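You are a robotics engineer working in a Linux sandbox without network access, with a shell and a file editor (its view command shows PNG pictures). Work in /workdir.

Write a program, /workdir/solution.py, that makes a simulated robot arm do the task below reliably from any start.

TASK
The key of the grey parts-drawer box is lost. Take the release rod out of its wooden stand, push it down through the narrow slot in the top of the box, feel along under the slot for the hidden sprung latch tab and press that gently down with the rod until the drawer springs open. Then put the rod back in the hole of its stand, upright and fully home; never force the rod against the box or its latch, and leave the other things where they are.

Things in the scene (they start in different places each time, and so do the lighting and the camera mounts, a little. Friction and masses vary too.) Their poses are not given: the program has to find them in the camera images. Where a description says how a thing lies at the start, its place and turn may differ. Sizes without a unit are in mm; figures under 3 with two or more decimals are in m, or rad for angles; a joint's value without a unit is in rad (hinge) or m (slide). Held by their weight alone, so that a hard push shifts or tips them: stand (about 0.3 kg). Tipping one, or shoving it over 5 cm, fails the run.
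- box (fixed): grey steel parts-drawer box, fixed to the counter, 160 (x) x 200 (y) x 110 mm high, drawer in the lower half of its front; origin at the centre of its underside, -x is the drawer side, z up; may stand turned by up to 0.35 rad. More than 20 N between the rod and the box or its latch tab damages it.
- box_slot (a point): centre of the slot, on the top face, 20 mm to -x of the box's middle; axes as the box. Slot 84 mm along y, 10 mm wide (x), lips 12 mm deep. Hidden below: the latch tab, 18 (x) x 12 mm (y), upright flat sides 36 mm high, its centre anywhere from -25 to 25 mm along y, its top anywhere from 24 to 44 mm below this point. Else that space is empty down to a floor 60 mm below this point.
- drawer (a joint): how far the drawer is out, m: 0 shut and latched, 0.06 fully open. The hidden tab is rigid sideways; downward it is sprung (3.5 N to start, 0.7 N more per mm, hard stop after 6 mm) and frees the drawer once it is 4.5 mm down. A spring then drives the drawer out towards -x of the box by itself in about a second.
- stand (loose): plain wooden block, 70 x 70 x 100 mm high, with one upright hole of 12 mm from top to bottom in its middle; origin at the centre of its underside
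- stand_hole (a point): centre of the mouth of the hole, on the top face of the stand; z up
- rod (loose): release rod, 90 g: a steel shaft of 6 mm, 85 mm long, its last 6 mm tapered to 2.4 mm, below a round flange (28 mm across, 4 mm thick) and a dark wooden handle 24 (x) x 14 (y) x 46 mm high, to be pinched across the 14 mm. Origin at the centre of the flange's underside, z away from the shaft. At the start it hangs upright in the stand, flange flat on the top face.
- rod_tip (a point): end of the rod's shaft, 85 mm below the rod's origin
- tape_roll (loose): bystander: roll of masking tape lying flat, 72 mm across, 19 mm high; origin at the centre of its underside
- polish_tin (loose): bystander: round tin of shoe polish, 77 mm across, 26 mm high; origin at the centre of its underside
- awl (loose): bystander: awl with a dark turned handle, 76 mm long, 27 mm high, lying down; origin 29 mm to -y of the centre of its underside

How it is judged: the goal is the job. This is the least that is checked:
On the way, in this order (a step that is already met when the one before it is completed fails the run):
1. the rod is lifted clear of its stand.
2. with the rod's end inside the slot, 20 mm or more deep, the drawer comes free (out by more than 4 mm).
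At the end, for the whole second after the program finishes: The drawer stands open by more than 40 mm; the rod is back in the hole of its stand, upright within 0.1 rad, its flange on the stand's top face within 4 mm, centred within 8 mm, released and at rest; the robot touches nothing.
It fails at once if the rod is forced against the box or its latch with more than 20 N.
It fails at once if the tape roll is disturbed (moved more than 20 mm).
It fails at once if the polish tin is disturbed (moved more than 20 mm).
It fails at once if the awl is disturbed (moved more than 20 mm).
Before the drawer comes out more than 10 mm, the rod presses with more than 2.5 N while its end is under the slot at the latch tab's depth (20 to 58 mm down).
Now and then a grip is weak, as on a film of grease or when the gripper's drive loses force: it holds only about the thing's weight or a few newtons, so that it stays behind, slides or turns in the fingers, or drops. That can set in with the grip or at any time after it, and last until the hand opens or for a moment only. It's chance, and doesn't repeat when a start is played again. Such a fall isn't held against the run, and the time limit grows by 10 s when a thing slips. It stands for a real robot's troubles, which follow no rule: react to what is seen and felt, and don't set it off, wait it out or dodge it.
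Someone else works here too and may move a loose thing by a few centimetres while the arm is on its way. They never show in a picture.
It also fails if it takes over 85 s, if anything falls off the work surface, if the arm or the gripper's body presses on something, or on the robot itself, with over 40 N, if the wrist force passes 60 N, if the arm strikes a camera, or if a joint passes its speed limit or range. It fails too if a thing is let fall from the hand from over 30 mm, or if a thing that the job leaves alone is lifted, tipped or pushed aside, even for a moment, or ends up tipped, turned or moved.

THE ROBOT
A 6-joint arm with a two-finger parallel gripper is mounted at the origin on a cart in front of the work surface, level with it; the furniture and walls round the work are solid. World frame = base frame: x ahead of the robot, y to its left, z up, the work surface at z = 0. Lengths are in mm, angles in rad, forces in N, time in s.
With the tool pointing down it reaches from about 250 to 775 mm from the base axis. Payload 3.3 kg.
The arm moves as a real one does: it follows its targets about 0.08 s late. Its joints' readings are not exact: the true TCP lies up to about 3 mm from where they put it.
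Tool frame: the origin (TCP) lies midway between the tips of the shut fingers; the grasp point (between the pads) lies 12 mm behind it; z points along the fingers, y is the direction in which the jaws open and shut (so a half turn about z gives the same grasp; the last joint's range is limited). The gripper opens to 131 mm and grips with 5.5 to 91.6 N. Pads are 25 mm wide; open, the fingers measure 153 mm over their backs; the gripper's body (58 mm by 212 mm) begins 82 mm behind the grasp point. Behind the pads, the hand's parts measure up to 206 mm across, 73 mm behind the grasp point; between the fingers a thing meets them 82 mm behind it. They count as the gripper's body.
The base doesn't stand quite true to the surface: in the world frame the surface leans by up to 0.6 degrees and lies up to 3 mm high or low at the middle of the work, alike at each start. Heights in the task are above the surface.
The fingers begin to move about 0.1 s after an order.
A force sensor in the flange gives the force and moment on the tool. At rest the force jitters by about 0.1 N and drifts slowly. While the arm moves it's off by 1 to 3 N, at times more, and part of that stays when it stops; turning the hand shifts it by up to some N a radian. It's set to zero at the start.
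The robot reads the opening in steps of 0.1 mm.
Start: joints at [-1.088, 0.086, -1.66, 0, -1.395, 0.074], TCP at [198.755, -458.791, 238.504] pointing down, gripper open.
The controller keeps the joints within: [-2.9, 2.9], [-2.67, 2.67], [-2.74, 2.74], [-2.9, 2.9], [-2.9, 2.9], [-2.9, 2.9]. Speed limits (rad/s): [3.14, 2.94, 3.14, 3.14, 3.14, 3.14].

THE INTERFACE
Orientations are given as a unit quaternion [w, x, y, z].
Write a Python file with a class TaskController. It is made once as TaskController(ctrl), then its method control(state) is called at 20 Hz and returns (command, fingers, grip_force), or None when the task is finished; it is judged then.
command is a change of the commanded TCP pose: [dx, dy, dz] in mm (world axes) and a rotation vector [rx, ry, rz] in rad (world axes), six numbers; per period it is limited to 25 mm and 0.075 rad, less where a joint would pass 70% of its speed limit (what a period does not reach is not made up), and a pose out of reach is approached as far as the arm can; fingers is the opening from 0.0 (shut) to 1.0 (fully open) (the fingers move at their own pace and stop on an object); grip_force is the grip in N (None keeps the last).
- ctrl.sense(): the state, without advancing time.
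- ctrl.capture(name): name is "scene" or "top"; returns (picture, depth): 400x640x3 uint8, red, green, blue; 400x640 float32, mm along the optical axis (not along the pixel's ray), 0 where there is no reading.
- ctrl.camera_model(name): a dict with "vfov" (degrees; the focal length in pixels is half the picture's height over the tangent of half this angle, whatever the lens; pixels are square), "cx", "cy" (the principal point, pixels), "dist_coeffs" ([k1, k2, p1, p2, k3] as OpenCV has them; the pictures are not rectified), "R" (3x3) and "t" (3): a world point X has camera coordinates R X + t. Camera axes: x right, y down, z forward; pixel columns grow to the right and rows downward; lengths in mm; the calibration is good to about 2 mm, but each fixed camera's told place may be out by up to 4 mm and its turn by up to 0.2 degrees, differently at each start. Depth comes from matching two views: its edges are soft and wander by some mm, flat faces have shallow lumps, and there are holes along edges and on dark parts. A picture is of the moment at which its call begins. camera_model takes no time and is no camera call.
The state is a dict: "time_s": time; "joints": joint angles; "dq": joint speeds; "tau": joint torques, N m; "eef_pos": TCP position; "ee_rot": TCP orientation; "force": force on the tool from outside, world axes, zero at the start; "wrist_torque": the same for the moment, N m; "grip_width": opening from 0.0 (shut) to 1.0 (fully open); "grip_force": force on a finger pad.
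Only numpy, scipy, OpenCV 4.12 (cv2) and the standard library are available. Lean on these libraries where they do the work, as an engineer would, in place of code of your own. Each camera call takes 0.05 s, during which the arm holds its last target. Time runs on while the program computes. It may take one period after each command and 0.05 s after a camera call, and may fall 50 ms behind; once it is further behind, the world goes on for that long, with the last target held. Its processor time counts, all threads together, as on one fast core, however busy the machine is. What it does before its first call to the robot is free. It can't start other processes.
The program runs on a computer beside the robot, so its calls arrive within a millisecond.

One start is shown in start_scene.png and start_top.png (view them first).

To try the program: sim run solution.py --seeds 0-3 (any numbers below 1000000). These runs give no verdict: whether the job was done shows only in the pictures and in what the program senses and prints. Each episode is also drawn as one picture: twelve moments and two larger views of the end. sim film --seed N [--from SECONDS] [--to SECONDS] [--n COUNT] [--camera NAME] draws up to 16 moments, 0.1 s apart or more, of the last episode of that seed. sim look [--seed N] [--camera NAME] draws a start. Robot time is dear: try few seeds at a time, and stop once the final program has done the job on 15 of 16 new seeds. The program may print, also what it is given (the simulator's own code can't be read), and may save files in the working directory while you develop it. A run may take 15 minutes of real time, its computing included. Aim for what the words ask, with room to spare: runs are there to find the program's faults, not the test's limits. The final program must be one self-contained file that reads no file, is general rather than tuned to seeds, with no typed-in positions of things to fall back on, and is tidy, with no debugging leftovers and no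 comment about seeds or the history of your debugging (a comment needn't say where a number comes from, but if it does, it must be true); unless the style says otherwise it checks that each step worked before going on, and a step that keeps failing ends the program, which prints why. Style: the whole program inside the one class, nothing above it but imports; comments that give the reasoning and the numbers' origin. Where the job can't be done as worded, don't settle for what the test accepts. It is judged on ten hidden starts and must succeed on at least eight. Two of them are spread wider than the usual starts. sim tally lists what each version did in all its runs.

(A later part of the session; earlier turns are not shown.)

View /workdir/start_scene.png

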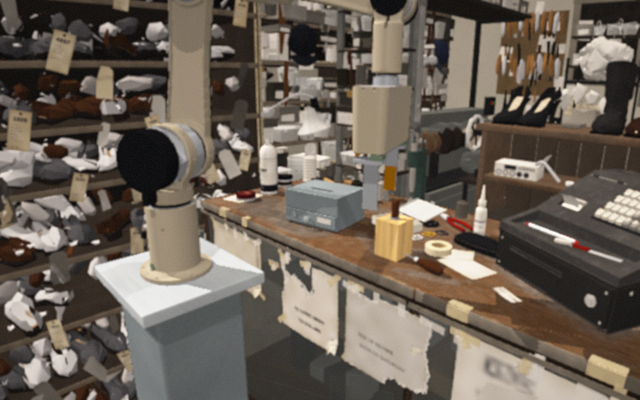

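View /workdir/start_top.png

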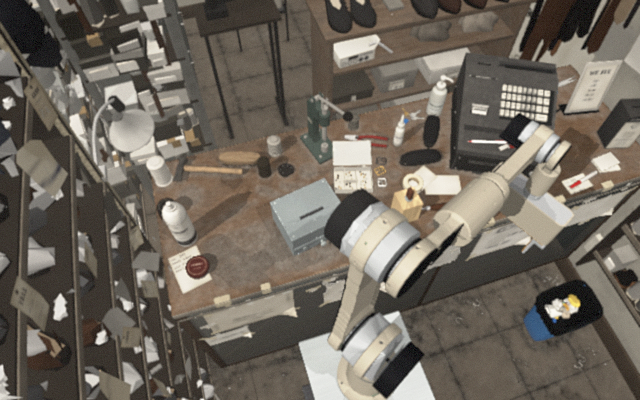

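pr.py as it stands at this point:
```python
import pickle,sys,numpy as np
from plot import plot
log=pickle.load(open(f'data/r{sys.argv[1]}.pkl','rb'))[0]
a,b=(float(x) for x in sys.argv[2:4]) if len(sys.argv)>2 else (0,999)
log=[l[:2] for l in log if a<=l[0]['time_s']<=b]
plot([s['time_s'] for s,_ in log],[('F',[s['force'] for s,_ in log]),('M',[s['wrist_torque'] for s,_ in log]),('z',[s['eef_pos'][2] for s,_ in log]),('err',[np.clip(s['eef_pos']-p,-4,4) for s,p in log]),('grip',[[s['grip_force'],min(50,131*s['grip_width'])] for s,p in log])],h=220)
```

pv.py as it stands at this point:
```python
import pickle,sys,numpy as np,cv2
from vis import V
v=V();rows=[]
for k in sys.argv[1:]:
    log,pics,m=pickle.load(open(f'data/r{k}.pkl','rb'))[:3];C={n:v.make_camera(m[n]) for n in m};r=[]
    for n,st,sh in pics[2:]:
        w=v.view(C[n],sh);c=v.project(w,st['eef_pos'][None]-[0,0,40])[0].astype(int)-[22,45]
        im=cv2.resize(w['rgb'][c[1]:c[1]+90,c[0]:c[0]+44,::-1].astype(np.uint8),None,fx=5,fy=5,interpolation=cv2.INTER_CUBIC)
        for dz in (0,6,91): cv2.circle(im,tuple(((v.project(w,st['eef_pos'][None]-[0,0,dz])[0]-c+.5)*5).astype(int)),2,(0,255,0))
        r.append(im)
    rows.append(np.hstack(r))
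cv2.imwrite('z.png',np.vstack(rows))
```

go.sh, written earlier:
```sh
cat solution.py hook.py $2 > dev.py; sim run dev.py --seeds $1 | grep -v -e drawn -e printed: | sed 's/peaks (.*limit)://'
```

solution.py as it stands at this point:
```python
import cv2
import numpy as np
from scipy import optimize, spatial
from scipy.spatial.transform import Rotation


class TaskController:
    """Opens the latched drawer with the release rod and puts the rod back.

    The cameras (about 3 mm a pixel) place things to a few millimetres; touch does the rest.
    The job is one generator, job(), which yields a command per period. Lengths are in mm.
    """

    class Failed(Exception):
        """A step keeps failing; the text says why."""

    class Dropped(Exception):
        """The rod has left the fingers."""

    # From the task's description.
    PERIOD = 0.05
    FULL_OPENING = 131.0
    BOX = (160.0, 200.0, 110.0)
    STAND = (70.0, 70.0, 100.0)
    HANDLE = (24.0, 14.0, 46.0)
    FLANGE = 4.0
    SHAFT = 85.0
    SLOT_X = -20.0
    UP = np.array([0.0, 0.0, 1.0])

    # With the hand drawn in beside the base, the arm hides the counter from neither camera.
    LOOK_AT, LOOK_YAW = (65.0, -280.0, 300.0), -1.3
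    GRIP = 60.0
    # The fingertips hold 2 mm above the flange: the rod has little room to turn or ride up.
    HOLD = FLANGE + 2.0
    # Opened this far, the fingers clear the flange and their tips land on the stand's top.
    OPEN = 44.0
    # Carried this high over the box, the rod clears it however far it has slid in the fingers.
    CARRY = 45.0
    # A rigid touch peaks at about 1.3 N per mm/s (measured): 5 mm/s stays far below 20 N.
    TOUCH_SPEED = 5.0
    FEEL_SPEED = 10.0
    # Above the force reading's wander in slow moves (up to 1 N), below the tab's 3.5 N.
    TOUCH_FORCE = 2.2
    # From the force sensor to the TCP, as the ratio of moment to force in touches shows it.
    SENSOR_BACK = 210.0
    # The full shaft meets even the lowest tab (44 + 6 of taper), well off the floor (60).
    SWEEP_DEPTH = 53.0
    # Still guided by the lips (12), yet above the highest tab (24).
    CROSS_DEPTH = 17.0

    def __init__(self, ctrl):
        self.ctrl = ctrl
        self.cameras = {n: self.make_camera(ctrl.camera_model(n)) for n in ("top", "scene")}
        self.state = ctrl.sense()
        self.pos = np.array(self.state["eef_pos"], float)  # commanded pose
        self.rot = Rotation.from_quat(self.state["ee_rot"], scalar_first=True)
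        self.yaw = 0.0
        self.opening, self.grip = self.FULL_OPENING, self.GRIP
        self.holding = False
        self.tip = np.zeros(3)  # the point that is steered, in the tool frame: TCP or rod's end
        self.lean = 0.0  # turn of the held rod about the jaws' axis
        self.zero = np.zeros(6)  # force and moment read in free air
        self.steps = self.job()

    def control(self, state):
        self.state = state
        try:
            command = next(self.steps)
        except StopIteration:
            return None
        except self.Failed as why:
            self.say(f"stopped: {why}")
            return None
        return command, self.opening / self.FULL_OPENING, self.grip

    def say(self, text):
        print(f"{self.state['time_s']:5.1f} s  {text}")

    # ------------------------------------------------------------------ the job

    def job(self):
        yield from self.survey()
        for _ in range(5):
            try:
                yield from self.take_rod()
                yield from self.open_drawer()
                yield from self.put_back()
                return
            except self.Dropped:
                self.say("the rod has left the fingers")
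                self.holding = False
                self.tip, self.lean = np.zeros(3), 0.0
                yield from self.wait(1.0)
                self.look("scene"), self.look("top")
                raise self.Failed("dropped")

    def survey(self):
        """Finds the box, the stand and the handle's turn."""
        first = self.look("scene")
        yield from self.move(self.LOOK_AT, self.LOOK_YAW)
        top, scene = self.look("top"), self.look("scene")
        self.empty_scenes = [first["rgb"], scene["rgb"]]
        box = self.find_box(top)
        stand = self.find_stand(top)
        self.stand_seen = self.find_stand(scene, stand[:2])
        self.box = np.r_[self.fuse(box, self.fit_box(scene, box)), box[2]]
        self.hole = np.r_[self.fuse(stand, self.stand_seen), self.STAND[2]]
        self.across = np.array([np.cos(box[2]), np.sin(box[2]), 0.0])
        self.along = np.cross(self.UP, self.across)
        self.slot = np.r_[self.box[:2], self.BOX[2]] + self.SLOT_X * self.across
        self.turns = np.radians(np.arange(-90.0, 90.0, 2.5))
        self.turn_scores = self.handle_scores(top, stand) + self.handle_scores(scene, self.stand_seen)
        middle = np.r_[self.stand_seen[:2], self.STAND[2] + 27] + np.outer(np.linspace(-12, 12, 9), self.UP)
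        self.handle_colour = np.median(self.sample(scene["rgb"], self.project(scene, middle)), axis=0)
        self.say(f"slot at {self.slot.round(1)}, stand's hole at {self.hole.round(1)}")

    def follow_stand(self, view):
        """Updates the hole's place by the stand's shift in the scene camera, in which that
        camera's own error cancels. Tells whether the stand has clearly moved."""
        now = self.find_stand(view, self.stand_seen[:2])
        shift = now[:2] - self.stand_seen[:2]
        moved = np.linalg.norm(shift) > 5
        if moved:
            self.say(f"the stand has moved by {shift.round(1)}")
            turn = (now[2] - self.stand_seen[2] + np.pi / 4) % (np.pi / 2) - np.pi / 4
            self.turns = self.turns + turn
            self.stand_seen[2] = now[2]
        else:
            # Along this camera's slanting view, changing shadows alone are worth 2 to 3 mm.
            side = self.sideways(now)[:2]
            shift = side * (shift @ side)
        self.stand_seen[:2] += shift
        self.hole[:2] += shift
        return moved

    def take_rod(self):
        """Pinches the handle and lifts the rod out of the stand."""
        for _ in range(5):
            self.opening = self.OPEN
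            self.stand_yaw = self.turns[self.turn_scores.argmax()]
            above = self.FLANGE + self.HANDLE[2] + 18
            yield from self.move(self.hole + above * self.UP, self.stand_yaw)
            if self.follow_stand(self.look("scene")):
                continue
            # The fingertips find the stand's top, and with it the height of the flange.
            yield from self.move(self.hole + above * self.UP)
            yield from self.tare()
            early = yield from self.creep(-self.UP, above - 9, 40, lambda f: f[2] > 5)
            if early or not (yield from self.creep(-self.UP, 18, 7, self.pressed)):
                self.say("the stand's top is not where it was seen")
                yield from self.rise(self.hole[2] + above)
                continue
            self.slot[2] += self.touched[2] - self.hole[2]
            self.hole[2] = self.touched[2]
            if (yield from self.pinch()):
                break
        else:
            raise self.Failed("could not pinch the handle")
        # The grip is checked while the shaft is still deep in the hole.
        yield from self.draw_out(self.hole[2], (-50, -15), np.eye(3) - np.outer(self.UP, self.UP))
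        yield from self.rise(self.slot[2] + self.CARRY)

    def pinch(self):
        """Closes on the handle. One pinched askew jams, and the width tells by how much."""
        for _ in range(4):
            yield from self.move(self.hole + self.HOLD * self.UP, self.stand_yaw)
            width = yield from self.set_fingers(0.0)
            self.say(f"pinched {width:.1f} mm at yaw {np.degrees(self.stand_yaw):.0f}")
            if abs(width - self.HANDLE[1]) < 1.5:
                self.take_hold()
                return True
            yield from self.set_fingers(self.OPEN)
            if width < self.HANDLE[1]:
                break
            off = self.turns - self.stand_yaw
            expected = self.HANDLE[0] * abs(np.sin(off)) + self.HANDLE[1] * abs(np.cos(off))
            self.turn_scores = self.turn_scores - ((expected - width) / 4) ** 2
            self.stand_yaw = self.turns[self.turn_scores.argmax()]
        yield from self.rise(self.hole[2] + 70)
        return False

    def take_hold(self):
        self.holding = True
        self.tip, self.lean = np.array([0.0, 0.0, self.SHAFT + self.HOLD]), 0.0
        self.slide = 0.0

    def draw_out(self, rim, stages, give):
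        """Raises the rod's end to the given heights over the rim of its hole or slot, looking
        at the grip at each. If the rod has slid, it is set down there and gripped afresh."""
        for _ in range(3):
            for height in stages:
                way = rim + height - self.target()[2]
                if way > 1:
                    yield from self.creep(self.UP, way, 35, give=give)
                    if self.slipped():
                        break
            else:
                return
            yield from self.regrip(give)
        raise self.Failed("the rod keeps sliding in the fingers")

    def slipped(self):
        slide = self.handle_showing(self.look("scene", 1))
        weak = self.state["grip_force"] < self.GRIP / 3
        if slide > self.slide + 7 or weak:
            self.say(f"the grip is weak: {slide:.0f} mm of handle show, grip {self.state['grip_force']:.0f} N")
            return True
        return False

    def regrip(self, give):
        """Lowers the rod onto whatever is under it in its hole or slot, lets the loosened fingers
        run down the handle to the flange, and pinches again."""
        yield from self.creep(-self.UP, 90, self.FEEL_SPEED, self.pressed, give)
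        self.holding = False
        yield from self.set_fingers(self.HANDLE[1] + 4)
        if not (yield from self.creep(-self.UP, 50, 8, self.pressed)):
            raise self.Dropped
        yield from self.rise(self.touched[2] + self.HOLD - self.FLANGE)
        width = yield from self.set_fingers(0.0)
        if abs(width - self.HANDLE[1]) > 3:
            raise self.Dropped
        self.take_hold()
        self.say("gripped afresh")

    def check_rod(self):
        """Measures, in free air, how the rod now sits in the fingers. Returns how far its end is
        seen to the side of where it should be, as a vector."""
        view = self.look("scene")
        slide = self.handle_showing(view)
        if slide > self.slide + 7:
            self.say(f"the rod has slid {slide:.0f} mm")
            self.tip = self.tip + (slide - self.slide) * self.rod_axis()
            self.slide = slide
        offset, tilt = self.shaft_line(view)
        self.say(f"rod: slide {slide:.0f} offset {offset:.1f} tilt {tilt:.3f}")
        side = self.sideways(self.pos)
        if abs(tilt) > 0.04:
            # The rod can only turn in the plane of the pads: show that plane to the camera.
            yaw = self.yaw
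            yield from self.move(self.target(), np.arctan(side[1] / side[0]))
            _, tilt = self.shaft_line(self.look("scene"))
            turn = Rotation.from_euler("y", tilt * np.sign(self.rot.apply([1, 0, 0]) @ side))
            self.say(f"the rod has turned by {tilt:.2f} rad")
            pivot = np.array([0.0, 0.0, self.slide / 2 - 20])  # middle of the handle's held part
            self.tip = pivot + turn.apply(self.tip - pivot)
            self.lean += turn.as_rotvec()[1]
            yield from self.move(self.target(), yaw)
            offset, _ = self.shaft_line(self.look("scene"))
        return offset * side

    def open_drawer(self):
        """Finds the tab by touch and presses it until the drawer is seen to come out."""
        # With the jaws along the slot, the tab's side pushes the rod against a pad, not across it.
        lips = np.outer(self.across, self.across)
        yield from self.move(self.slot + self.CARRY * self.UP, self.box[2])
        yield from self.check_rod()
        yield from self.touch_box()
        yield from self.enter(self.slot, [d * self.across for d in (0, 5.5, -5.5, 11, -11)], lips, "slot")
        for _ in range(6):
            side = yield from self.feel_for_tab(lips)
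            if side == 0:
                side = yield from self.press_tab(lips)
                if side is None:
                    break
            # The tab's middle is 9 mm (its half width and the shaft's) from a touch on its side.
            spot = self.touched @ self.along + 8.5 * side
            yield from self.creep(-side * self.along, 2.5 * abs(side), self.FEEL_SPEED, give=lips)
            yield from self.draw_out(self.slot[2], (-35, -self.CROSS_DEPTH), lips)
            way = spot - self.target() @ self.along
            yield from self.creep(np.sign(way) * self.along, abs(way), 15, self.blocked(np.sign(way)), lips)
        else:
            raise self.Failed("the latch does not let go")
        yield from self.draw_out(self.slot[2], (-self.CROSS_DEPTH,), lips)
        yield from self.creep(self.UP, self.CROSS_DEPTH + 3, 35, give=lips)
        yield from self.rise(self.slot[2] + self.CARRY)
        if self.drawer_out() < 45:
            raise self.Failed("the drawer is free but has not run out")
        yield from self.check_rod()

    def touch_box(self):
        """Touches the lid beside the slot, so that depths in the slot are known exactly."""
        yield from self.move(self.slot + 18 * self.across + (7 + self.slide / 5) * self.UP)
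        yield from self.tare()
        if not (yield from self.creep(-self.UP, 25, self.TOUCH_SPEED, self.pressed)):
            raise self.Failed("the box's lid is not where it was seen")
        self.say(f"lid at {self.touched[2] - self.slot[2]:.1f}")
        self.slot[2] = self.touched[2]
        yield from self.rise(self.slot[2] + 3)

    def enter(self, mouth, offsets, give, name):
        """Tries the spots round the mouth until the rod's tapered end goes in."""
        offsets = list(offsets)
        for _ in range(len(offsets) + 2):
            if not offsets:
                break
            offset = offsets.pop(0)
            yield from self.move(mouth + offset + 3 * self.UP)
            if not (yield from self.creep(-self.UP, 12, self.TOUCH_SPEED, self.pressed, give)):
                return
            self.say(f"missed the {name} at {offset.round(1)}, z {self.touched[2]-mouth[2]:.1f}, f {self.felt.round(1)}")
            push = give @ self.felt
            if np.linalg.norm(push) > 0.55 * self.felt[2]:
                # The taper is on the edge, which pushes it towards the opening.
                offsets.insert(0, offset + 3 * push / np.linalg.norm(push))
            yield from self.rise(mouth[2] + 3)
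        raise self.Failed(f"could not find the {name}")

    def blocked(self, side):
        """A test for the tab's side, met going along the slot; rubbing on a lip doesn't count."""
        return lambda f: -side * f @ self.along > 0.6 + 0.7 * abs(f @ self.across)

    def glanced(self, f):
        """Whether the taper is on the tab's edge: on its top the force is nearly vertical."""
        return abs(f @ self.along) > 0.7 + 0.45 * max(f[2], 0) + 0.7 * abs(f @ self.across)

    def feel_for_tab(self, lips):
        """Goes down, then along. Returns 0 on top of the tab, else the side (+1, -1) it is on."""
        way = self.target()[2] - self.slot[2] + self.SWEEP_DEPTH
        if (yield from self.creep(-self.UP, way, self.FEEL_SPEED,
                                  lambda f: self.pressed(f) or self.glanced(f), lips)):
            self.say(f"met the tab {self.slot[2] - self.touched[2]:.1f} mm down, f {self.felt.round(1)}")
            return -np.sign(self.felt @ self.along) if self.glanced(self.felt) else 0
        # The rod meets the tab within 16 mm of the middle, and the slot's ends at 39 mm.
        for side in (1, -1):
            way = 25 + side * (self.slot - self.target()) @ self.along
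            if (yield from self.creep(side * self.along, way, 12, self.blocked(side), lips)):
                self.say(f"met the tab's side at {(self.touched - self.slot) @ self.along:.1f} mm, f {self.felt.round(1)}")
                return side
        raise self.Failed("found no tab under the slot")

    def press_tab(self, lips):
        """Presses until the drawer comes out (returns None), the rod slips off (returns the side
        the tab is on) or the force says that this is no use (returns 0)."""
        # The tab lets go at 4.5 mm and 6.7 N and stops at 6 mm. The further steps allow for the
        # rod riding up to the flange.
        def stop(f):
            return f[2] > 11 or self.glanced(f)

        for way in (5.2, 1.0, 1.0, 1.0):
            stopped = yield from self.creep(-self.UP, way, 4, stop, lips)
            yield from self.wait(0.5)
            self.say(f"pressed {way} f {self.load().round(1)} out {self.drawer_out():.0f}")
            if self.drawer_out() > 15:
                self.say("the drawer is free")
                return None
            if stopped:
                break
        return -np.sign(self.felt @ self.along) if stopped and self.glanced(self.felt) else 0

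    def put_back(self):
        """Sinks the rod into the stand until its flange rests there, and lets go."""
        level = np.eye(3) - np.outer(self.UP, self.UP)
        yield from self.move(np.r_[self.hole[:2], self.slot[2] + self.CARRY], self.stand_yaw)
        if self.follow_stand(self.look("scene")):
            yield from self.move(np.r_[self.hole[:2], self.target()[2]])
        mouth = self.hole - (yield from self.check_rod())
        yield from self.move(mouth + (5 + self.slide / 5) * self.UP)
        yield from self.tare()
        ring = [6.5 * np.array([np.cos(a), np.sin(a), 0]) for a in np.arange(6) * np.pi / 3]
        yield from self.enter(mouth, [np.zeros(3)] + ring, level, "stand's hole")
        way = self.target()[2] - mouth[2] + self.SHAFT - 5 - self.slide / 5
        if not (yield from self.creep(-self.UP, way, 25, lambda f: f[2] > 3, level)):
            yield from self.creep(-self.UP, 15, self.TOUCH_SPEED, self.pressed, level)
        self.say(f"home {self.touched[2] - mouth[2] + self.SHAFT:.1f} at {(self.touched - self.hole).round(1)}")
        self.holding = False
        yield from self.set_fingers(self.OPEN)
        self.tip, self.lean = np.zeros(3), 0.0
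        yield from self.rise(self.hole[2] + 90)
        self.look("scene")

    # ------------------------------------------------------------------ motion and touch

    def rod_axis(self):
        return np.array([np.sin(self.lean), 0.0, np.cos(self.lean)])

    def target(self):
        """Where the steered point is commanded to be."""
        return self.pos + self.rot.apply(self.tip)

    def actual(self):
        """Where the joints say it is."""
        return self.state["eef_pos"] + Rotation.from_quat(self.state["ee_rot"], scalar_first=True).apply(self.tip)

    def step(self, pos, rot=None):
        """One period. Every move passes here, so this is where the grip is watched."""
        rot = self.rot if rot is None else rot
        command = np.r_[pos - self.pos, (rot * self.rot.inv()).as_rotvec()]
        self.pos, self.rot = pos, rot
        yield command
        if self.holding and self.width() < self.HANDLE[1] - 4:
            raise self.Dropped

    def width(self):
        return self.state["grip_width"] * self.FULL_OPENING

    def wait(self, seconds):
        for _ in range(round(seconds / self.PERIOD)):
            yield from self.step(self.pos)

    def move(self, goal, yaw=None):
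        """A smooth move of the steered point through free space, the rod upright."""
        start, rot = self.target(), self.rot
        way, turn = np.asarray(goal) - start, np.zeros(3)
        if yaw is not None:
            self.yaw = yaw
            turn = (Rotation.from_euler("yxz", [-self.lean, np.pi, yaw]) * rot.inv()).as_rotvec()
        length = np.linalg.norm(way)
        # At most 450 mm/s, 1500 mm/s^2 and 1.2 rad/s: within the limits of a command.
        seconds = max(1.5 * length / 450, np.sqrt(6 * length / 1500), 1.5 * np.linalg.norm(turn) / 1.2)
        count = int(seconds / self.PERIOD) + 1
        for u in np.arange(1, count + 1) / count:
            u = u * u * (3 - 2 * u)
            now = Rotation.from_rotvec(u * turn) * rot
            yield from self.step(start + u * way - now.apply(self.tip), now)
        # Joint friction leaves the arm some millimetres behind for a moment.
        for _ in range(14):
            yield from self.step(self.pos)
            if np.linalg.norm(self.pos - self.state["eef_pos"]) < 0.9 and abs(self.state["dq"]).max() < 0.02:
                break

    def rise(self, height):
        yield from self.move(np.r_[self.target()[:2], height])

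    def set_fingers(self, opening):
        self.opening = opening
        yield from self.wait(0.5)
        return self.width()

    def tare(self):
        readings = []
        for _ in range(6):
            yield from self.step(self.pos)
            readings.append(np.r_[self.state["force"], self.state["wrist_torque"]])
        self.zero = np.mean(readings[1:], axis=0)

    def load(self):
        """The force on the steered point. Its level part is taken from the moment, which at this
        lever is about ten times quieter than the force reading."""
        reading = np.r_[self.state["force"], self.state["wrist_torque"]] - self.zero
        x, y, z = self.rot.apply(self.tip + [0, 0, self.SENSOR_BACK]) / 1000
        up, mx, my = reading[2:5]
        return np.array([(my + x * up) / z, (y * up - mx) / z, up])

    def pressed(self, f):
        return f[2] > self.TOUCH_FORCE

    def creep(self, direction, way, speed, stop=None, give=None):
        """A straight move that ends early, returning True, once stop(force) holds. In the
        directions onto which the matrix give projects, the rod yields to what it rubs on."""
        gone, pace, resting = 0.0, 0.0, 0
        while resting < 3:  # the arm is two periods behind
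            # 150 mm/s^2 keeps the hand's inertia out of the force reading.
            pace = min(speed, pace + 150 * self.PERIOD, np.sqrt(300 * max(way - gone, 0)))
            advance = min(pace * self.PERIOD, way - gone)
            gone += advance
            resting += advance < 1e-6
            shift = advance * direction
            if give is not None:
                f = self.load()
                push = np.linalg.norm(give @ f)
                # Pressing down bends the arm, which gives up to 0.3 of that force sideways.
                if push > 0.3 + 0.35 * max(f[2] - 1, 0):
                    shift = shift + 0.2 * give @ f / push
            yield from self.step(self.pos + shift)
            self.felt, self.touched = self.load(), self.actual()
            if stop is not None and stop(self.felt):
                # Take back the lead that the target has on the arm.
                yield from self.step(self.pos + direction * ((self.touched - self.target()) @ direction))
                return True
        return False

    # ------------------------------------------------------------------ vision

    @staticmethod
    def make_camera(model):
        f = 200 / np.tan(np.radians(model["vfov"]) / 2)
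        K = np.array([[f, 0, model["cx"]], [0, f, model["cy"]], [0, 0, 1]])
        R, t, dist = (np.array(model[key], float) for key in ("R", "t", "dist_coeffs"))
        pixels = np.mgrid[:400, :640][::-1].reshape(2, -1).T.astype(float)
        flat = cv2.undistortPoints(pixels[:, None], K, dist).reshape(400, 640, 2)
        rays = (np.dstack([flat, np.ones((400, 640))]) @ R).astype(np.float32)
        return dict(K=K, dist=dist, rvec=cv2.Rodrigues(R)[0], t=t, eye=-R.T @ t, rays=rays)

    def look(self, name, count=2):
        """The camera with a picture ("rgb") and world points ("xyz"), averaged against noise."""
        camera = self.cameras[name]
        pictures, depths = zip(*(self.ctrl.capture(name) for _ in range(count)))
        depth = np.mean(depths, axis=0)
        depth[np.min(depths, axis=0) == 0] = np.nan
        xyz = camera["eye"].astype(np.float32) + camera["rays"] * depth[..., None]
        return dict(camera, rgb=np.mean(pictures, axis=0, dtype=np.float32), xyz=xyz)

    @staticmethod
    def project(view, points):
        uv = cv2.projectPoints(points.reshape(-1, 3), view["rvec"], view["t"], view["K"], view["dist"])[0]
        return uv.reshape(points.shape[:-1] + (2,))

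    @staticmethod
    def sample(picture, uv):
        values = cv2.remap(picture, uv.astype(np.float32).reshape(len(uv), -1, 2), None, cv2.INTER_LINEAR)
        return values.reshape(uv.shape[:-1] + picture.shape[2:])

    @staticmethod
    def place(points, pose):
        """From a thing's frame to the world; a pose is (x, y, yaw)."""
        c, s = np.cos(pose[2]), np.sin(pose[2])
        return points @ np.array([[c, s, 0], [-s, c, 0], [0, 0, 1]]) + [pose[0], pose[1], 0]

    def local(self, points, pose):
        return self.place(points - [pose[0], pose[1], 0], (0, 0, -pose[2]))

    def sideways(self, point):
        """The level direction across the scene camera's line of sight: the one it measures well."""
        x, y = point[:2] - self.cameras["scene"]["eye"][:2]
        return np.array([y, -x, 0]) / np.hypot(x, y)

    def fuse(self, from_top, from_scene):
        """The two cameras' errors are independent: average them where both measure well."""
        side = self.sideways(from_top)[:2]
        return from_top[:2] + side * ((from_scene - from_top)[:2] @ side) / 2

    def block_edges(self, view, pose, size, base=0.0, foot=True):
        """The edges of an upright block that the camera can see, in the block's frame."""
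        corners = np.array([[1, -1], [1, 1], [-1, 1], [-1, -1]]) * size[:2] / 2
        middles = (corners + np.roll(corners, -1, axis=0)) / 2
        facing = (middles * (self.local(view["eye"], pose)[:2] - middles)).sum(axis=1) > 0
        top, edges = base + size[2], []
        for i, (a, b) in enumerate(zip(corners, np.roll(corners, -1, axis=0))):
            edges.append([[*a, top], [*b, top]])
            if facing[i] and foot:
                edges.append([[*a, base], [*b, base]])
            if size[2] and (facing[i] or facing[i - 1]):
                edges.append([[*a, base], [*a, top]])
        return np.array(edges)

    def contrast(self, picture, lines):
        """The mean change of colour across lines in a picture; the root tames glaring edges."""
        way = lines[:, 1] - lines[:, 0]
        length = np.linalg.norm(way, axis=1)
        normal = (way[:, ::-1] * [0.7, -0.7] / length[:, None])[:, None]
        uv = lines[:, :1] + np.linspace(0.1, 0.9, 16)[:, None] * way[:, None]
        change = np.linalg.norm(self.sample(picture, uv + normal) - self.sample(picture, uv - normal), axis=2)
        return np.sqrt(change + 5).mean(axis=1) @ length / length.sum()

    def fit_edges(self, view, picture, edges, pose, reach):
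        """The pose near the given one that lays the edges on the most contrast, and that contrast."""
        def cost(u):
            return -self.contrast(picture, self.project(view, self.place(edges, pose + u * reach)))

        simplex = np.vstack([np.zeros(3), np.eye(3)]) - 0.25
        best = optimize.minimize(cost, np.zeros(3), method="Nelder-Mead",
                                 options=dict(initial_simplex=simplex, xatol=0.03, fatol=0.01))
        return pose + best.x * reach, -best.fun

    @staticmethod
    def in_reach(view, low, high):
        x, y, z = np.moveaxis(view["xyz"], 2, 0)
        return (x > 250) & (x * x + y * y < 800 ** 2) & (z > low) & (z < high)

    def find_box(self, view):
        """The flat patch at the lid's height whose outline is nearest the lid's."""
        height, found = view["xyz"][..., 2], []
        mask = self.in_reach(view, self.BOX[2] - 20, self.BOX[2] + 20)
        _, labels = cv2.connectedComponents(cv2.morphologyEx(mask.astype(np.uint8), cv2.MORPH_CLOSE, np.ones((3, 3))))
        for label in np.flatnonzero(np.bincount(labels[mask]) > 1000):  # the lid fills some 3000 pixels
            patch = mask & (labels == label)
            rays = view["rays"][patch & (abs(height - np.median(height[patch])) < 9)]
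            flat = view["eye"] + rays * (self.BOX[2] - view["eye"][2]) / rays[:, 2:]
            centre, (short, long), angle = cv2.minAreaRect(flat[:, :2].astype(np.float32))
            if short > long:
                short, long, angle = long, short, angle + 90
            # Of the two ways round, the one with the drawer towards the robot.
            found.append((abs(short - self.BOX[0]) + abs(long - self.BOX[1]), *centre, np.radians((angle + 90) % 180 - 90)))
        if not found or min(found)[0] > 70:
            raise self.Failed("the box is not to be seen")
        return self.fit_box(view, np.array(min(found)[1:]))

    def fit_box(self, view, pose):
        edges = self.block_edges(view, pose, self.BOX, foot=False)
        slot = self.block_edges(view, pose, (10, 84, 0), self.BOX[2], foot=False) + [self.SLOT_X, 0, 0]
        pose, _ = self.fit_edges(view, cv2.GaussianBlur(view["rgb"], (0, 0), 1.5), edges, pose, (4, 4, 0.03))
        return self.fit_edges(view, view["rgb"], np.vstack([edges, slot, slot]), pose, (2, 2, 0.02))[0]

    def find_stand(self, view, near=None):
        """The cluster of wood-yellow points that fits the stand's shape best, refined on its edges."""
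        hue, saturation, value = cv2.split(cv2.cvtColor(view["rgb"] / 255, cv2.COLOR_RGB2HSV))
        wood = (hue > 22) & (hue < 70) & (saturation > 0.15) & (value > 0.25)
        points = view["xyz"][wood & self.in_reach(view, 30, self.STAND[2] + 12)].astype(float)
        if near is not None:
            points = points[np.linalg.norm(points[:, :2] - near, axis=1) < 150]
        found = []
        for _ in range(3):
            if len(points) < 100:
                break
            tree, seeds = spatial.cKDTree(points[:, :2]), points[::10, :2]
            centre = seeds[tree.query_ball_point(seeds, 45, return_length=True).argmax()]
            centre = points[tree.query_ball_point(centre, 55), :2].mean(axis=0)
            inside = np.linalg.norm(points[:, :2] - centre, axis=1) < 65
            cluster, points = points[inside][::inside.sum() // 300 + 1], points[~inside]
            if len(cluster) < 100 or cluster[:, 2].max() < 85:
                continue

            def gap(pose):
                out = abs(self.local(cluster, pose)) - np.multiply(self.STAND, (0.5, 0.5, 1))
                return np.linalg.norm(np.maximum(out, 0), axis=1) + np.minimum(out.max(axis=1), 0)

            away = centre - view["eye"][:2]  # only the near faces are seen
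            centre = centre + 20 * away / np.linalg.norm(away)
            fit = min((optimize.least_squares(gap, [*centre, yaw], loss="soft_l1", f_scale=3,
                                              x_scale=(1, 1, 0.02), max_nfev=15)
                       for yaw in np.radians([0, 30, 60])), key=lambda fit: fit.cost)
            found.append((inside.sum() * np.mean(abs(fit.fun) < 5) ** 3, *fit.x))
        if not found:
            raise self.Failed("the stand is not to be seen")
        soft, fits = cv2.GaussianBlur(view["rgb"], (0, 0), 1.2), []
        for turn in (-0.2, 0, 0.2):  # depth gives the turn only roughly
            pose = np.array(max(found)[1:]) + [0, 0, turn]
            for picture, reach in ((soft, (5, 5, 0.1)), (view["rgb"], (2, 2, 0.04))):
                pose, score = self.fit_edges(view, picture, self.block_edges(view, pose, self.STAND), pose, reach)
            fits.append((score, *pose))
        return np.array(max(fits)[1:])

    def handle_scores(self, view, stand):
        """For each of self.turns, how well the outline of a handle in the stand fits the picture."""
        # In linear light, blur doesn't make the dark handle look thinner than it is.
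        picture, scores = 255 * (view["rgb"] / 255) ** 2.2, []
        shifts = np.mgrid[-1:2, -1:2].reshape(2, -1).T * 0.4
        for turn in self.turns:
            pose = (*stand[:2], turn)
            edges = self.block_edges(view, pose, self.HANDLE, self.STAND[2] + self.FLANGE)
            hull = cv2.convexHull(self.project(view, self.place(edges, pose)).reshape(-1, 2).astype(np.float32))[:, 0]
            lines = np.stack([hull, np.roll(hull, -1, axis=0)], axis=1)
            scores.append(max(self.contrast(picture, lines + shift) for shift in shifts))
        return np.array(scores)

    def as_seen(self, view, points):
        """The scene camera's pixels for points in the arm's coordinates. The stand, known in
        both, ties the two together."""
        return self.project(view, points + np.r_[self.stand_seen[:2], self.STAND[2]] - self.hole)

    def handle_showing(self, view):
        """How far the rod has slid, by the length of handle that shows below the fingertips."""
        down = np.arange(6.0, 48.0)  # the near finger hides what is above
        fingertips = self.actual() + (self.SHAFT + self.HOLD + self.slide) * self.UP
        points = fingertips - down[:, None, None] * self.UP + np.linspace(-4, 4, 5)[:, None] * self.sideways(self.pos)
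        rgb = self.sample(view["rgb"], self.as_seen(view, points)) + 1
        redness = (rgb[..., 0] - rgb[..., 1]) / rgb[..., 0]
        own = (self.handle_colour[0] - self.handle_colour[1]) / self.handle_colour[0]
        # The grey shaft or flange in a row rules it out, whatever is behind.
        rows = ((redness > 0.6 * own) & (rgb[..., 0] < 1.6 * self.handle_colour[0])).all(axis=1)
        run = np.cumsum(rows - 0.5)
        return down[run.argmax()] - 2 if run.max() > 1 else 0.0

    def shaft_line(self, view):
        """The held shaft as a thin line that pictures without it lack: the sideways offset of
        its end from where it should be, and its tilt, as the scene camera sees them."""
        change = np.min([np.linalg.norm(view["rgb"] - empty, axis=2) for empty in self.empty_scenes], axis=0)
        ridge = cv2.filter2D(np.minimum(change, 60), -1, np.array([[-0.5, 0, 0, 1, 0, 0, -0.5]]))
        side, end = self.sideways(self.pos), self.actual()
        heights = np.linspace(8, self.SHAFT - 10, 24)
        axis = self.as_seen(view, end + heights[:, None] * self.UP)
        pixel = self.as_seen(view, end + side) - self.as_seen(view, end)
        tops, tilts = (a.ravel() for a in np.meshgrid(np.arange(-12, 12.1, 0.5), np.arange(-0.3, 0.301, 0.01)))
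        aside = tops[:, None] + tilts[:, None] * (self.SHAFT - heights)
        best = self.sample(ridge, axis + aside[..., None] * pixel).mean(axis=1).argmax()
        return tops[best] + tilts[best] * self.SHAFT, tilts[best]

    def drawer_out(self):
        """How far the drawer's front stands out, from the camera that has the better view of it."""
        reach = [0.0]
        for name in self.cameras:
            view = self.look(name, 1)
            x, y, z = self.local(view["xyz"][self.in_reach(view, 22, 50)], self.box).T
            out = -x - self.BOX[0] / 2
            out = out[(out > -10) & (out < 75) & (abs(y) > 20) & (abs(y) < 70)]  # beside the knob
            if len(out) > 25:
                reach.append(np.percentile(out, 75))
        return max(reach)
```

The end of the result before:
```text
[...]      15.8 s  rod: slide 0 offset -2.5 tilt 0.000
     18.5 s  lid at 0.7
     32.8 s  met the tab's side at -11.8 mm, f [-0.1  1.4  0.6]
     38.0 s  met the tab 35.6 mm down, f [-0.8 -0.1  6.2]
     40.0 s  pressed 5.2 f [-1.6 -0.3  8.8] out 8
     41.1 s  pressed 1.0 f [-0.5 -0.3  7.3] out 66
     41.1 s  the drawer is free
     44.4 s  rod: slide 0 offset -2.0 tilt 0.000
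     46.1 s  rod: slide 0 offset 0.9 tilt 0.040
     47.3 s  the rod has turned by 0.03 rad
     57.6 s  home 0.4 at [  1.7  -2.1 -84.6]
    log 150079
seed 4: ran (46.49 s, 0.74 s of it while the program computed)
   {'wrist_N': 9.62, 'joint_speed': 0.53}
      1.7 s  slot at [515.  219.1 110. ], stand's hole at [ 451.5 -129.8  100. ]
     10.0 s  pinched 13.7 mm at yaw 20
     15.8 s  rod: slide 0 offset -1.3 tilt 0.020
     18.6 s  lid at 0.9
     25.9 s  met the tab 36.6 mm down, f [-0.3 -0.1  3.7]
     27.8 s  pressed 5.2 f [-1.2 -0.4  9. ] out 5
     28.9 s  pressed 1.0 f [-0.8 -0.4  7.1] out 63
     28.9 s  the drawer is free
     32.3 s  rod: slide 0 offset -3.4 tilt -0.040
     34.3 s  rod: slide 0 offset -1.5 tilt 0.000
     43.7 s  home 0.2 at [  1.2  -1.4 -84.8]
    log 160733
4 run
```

```bash
cd /workdir; python3 pr.py 150079; cat > pv.py <<'E'
import pickle,sys,numpy as np,cv2
from solution import TaskController as T
v=T.__new__(T);rows=[]
for k in sys.argv[1:]:
    log,pics,m,a=pickle.load(open(f'data/r{k}.pkl','rb'));C=v.make_camera(m['scene']);r=[]
    S=[(st,sh[0][0]) for n,st,sh in pics if n=='scene']; B=S[2][1].astype(float); last=0
    for st,im in S[4:]:
        if st['eef_pos'][2]<225 or st['time_s']==last: continue
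        last=st['time_s']
        c=v.project(C,st['eef_pos'][None]-[0,0,40])[0].astype(int)-[12,25]
        x=im[c[1]:c[1]+50,c[0]:c[0]+24,::-1]; d=np.clip(128+2*(x-B[c[1]:c[1]+50,c[0]:c[0]+24,::-1]),0,255).astype(np.uint8)
        for q in (x,d):
            q=cv2.resize(q,None,fx=6,fy=6,interpolation=cv2.INTER_NEAREST)
            for dz in (0,6,91): cv2.circle(q,tuple(((v.project(C,st['eef_pos'][None]-[0,0,dz])[0]-c+.5)*6).astype(int)),2,(0,255,0))
            r.append(q)
    r=np.hstack(r)[:,:1900]; rows.append(np.pad(r,((0,0),(0,1900-r.shape[1]),(0,0))))
cv2.imwrite('z.png',np.vstack(rows))
E
python3 pv.py 156512 157951 150079 160733
```

View /workdir/pl.png

View /workdir/z.png

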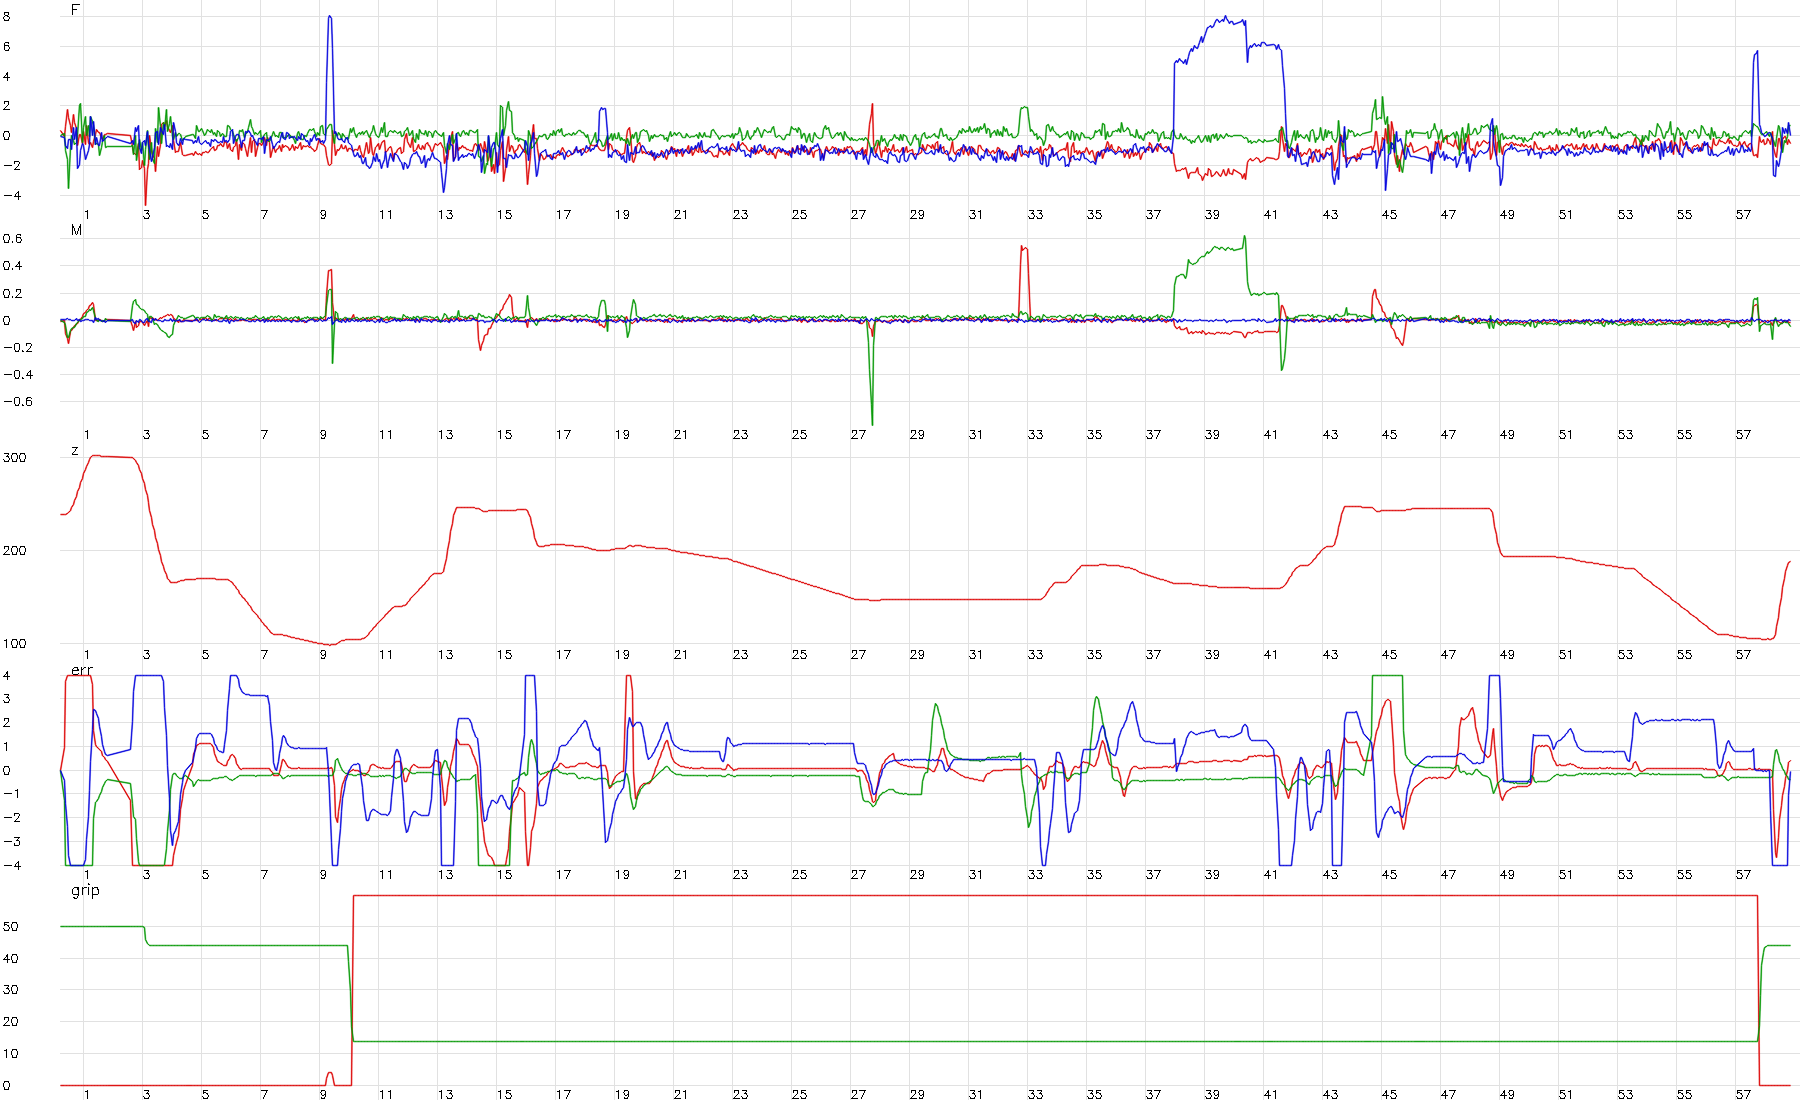

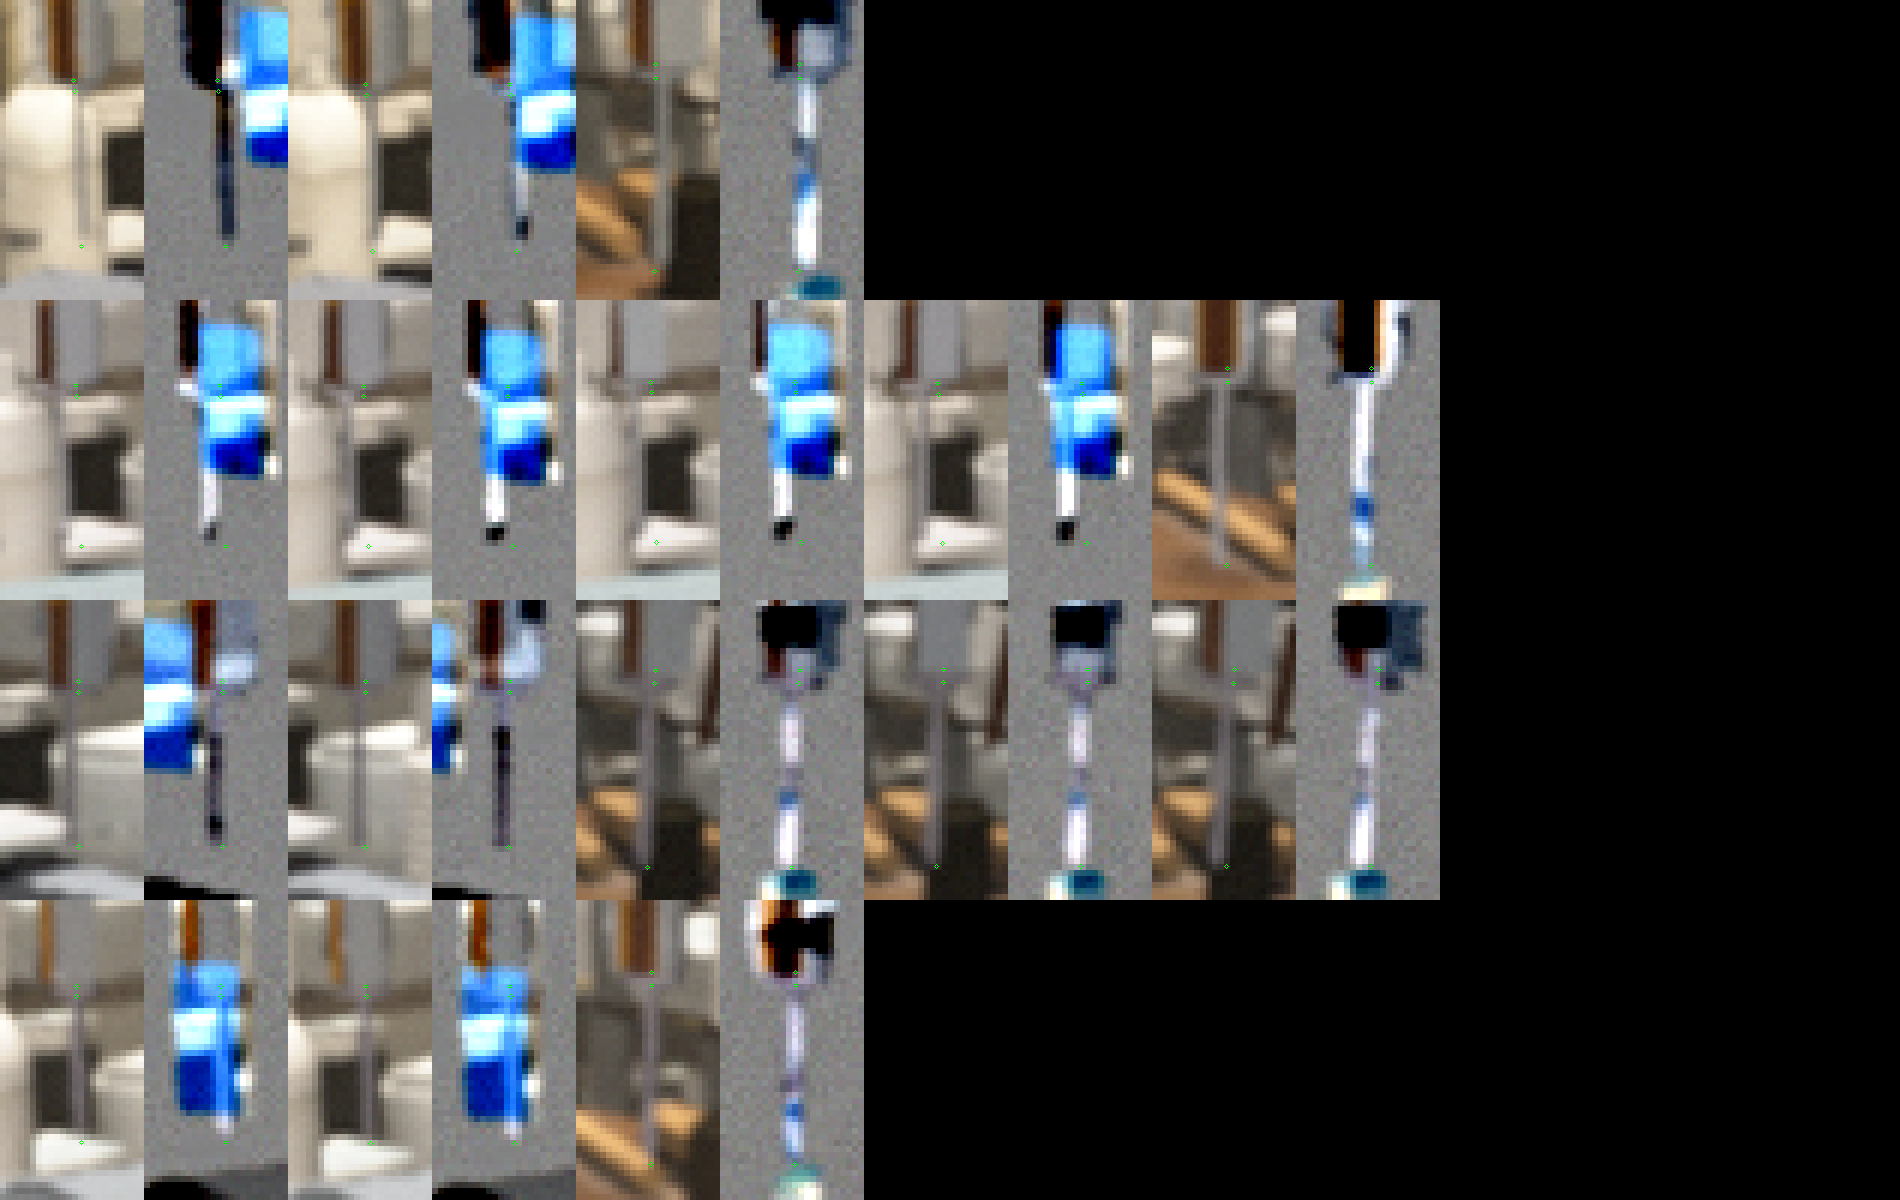

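```bash
cd /workdir; python3 - <<'E'
s=open('solution.py').read()
def R(a,b,n=1):
    global s
    assert s.count(a)>=1,a
    s=s.replace(a,b)
R("        side, end = self.sideways(self.pos), self.actual()\n","        ridge = cv2.resize(cv2.GaussianBlur(ridge, (0, 0), 0.7), None, fx=2, fy=2, interpolation=cv2.INTER_CUBIC)\n        side, end = self.sideways(self.pos), self.actual()\n")
R("self.sample(ridge, axis + aside[..., None] * pixel)","self.sample(ridge, 2 * (axis + aside[..., None] * pixel) + 0.5)")
R("if abs(tilt) > 0.04:","if abs(tilt) > 0.055:")
R("for way in (5.2, 1.0, 1.0, 1.0):","for way in (6.2, 1.0, 1.0, 1.0):")
R("""        yield from self.move(self.slot + self.CARRY * self.UP, self.box[2])
""","""        # Going in near one end of the tab's range leaves one way to feel along.
        start = 20 * self.along
        yield from self.move(self.slot + start + self.CARRY * self.UP, self.box[2])
""")
R("yield from self.touch_box()\n        yield from self.enter(self.slot, ","yield from self.touch_box(start)\n        yield from self.enter(self.slot + start, ")
R("def touch_box(self):","def touch_box(self, start):")
R("self.slot + 18 * self.across + (7 +","self.slot + start + 16 * self.across + (6 +")
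R("for side in (1, -1):\n            way = 25 +","for side in (-1, 1):\n            way = 28 +")
R("side * self.along, way, 12,","side * self.along, way, 14,")
R("def move(self, goal, yaw=None):","def move(self, goal, yaw=None, settle=0.6):")
R("for _ in range(14):","for _ in range(round(settle / self.PERIOD)):")
R("yield from self.move(np.r_[self.target()[:2], height])","yield from self.move(np.r_[self.target()[:2], height], settle=0.15)")
R("self.move(self.LOOK_AT, self.LOOK_YAW)","self.move(self.LOOK_AT, self.LOOK_YAW, 0.2)")
R("""            yield from self.move(self.hole + above * self.UP)
            yield from self.tare()""","""            yield from self.move(self.hole + above * self.UP, settle=0)
            yield from self.tare()""")
R("self.FLANGE + self.HANDLE[2] + 18","self.FLANGE + self.HANDLE[2] + 15")
R("above - 9, 40,","above - 8, 30,")
R("way, 25, lambda f: f[2] > 3, level","way, 30, lambda f: f[2] > 3, level")
open('solution.py','w').write(s)
E
sh go.sh 5-12
```

```text
seed 5: ran (54.12 s, 1.32 s of it while the program computed)
   {'wrist_N': 8.03, 'joint_speed': 0.63}
      1.5 s  slot at [550.1  83.6 110. ], stand's hole at [ 463.6 -316.8  100. ]
     11.0 s  pinched 13.7 mm at yaw 48
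     16.5 s  rod: slide 0 offset 0.9 tilt 0.040
     19.2 s  lid at 0.7
     30.1 s  met the tab's side at -13.8 mm, f [0.1 1.1 0.7]
     35.4 s  met the tab 36.5 mm down, f [-0.7 -0.   6.3]
     37.6 s  pressed 6.2 f [-1.  -0.   7.4] out 64
     37.6 s  the drawer is free
     40.4 s  rod: slide 0 offset -2.5 tilt -0.030
     42.5 s  rod: slide 0 offset -0.8 tilt 0.020
     51.4 s  home 0.2 at [  0.5  -1.  -84.8]
    log 151836
seed 6: ran (49.65 s, 0.85 s of it while the program computed)
   {'wrist_N': 23.51, 'joint_speed': 0.36}
      1.5 s  slot at [521.2  44.6 110. ], stand's hole at [ 472.2 -262.1  100. ]
      9.8 s  pinched 13.8 mm at yaw 7
     11.1 s  the grip is weak: 0 mm of handle show, grip 9 N
     16.4 s  gripped afresh
     21.6 s  rod: slide 0 offset -3.9 tilt -0.040
     24.7 s  lid at -1.8
     30.8 s  met the tab 31.2 mm down, f [-0.3 -0.1  3.2]
     33.0 s  pressed 6.2 f [-0.9 -0.3  7.7] out 61
     33.0 s  the drawer is free
     35.7 s  rod: slide 0 offset 0.9 tilt 0.040
     37.6 s  rod: slide 0 offset 0.7 tilt -0.010
     46.9 s  home -2.2 at [ -0.2   0.4 -87.2]
    log 121139
seed 7: ran (49.33 s, 0.92 s of it while the program computed)
   {'wrist_N': 8.78, 'joint_speed': 0.31}
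      1.4 s  slot at [559.7 110.5 110. ], stand's hole at [ 451.7 -227.1  100. ]
      9.6 s  pinched 13.7 mm at yaw -5
     14.4 s  rod: slide 0 offset -2.9 tilt -0.040
     17.1 s  lid at 0.7
     27.4 s  met the tab's side at -5.6 mm, f [0.2 1.6 0.2]
     31.7 s  met the tab 26.6 mm down, f [-0.3  0.1  3.6]
     33.9 s  pressed 6.2 f [-1.  -0.1  7.1] out 66
     33.9 s  the drawer is free
     36.4 s  rod: slide 0 offset -2.0 tilt -0.030
     38.4 s  rod: slide 0 offset -0.3 tilt 0.020
     46.5 s  home 0.2 at [  0.5  -0.3 -84.8]
    log 159408
seed 8: ran (43.13 s, 1.43 s of it while the program computed)
   {'wrist_N': 8.07, 'joint_speed': 0.31}
      1.5 s  slot at [472.9  84.4 110. ], stand's hole at [ 417.2 -301.6  100. ]
      9.7 s  pinched 13.7 mm at yaw -25
     15.0 s  rod: slide 0 offset -4.0 tilt -0.030
     17.6 s  lid at 0.8
     24.2 s  met the tab 36.2 mm down, f [-0.5 -0.1  4.9]
     26.4 s  pressed 6.2 f [-0.1 -0.2  7.3] out 62
     26.4 s  the drawer is free
     29.3 s  rod: slide 0 offset 0.5 tilt 0.000
     31.5 s  rod: slide 0 offset -0.5 tilt 0.000
     40.4 s  home 0.2 at [  0.5  -0.7 -84.8]
    log 160111
seed 9: ran (54.46 s, 0.96 s of it while the program computed)
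   {'wrist_N': 8.24, 'joint_speed': 0.37}
      1.4 s  slot at [544.  104.6 110. ], stand's hole at [ 490.2 -130.1  100. ]
      9.9 s  pinched 13.7 mm at yaw 5
     14.5 s  rod: slide 0 offset -0.5 tilt 0.070
     15.9 s  the rod has turned by -0.05 rad
     20.3 s  lid at 0.6
     22.4 s  missed the slot at [0. 0. 0.], z 0.1, f [0.1 0.1 3.2]
     24.3 s  missed the slot at [5.4 1.  0. ], z 0.0, f [-0.7  0.1  3. ]
     33.1 s  met the tab's side at 15.5 mm, f [-0.4  2.4  0.6]
     37.4 s  met the tab 25.9 mm down, f [-0.9 -0.1  6.6]
     39.6 s  pressed 6.2 f [-0.5 -0.2  7.1] out 71
     39.6 s  the drawer is free
     42.1 s  rod: slide 0 offset -2.2 tilt -0.020
     43.8 s  rod: slide 0 offset 1.9 tilt 0.010
     51.8 s  home 0.8 at [ -2.3  -0.9 -84.2]
    log 140039
seed 10: ran (51.18 s, 0.93 s of it while the program computed)
   {'wrist_N': 10.09, 'joint_speed': 0.6}
      1.4 s  slot at [495.2  13.7 110. ], stand's hole at [ 422.  -224.8  100. ]
     10.2 s  pinched 13.7 mm at yaw 40
     15.3 s  rod: slide 0 offset -2.1 tilt 0.010
     18.0 s  lid at 0.3
     27.4 s  met the tab's side at 7.3 mm, f [ 0.2  2.7 -0.2]
     33.3 s  met the tab 41.2 mm down, f [-0.3  0.   3.5]
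     35.5 s  pressed 6.2 f [-0.4 -0.2  7.3] out 64
     35.5 s  the drawer is free
     38.4 s  rod: slide 0 offset -2.2 tilt -0.020
     40.3 s  rod: slide 0 offset 0.9 tilt 0.010
     48.4 s  home 0.2 at [ -0.4   0.4 -84.8]
    log 154318
seed 11: ran (49.47 s, 0.72 s of it while the program computed)
   {'wrist_N': 8.13, 'joint_speed': 0.34}
      1.4 s  slot at [514.7  61.8 110. ], stand's hole at [ 441.5 -290.6  100. ]
      9.4 s  pinched 13.7 mm at yaw -10
     14.6 s  rod: slide 0 offset -2.7 tilt -0.050
     17.3 s  lid at 0.6
     27.8 s  met the tab's side at -8.2 mm, f [0.3 1.7 0.2]
     32.1 s  met the tab 25.6 mm down, f [-0.5  0.1  5.2]
     34.3 s  pressed 6.2 f [-0.9  0.   7.2] out 62
     34.3 s  the drawer is free
     36.8 s  rod: slide 0 offset 1.5 tilt 0.000
     38.8 s  rod: slide 0 offset 0.2 tilt -0.010
     46.8 s  home 0.2 at [  0.   -0.2 -84.8]
    log 142128
seed 12: ran (56.12 s, 0.57 s of it while the program computed)
   {'wrist_N': 8.36, 'joint_speed': 0.48}
      1.4 s  slot at [464.3  89.2 110. ], stand's hole at [ 430.5 -326.1  100. ]
     10.5 s  pinched 24.7 mm at yaw 53
     12.5 s  pinched 13.7 mm at yaw 18
     17.9 s  rod: slide 0 offset -0.2 tilt -0.020
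     20.5 s  lid at 1.3
     30.5 s  met the tab's side at -1.3 mm, f [-0.   2.6 -0.2]
     36.1 s  met the tab 39.3 mm down, f [-0.3  0.   2.7]
     38.3 s  pressed 6.2 f [-0.9 -0.1  7.3] out 66
     38.3 s  the drawer is free
     41.2 s  rod: slide 0 offset 4.5 tilt 0.070
     42.5 s  the rod has turned by 0.00 rad
     45.4 s  rod: slide 0 offset 0.2 tilt -0.010
     53.4 s  home 0.7 at [  0.1  -0.1 -84.3]
    log 126918
8 run
```

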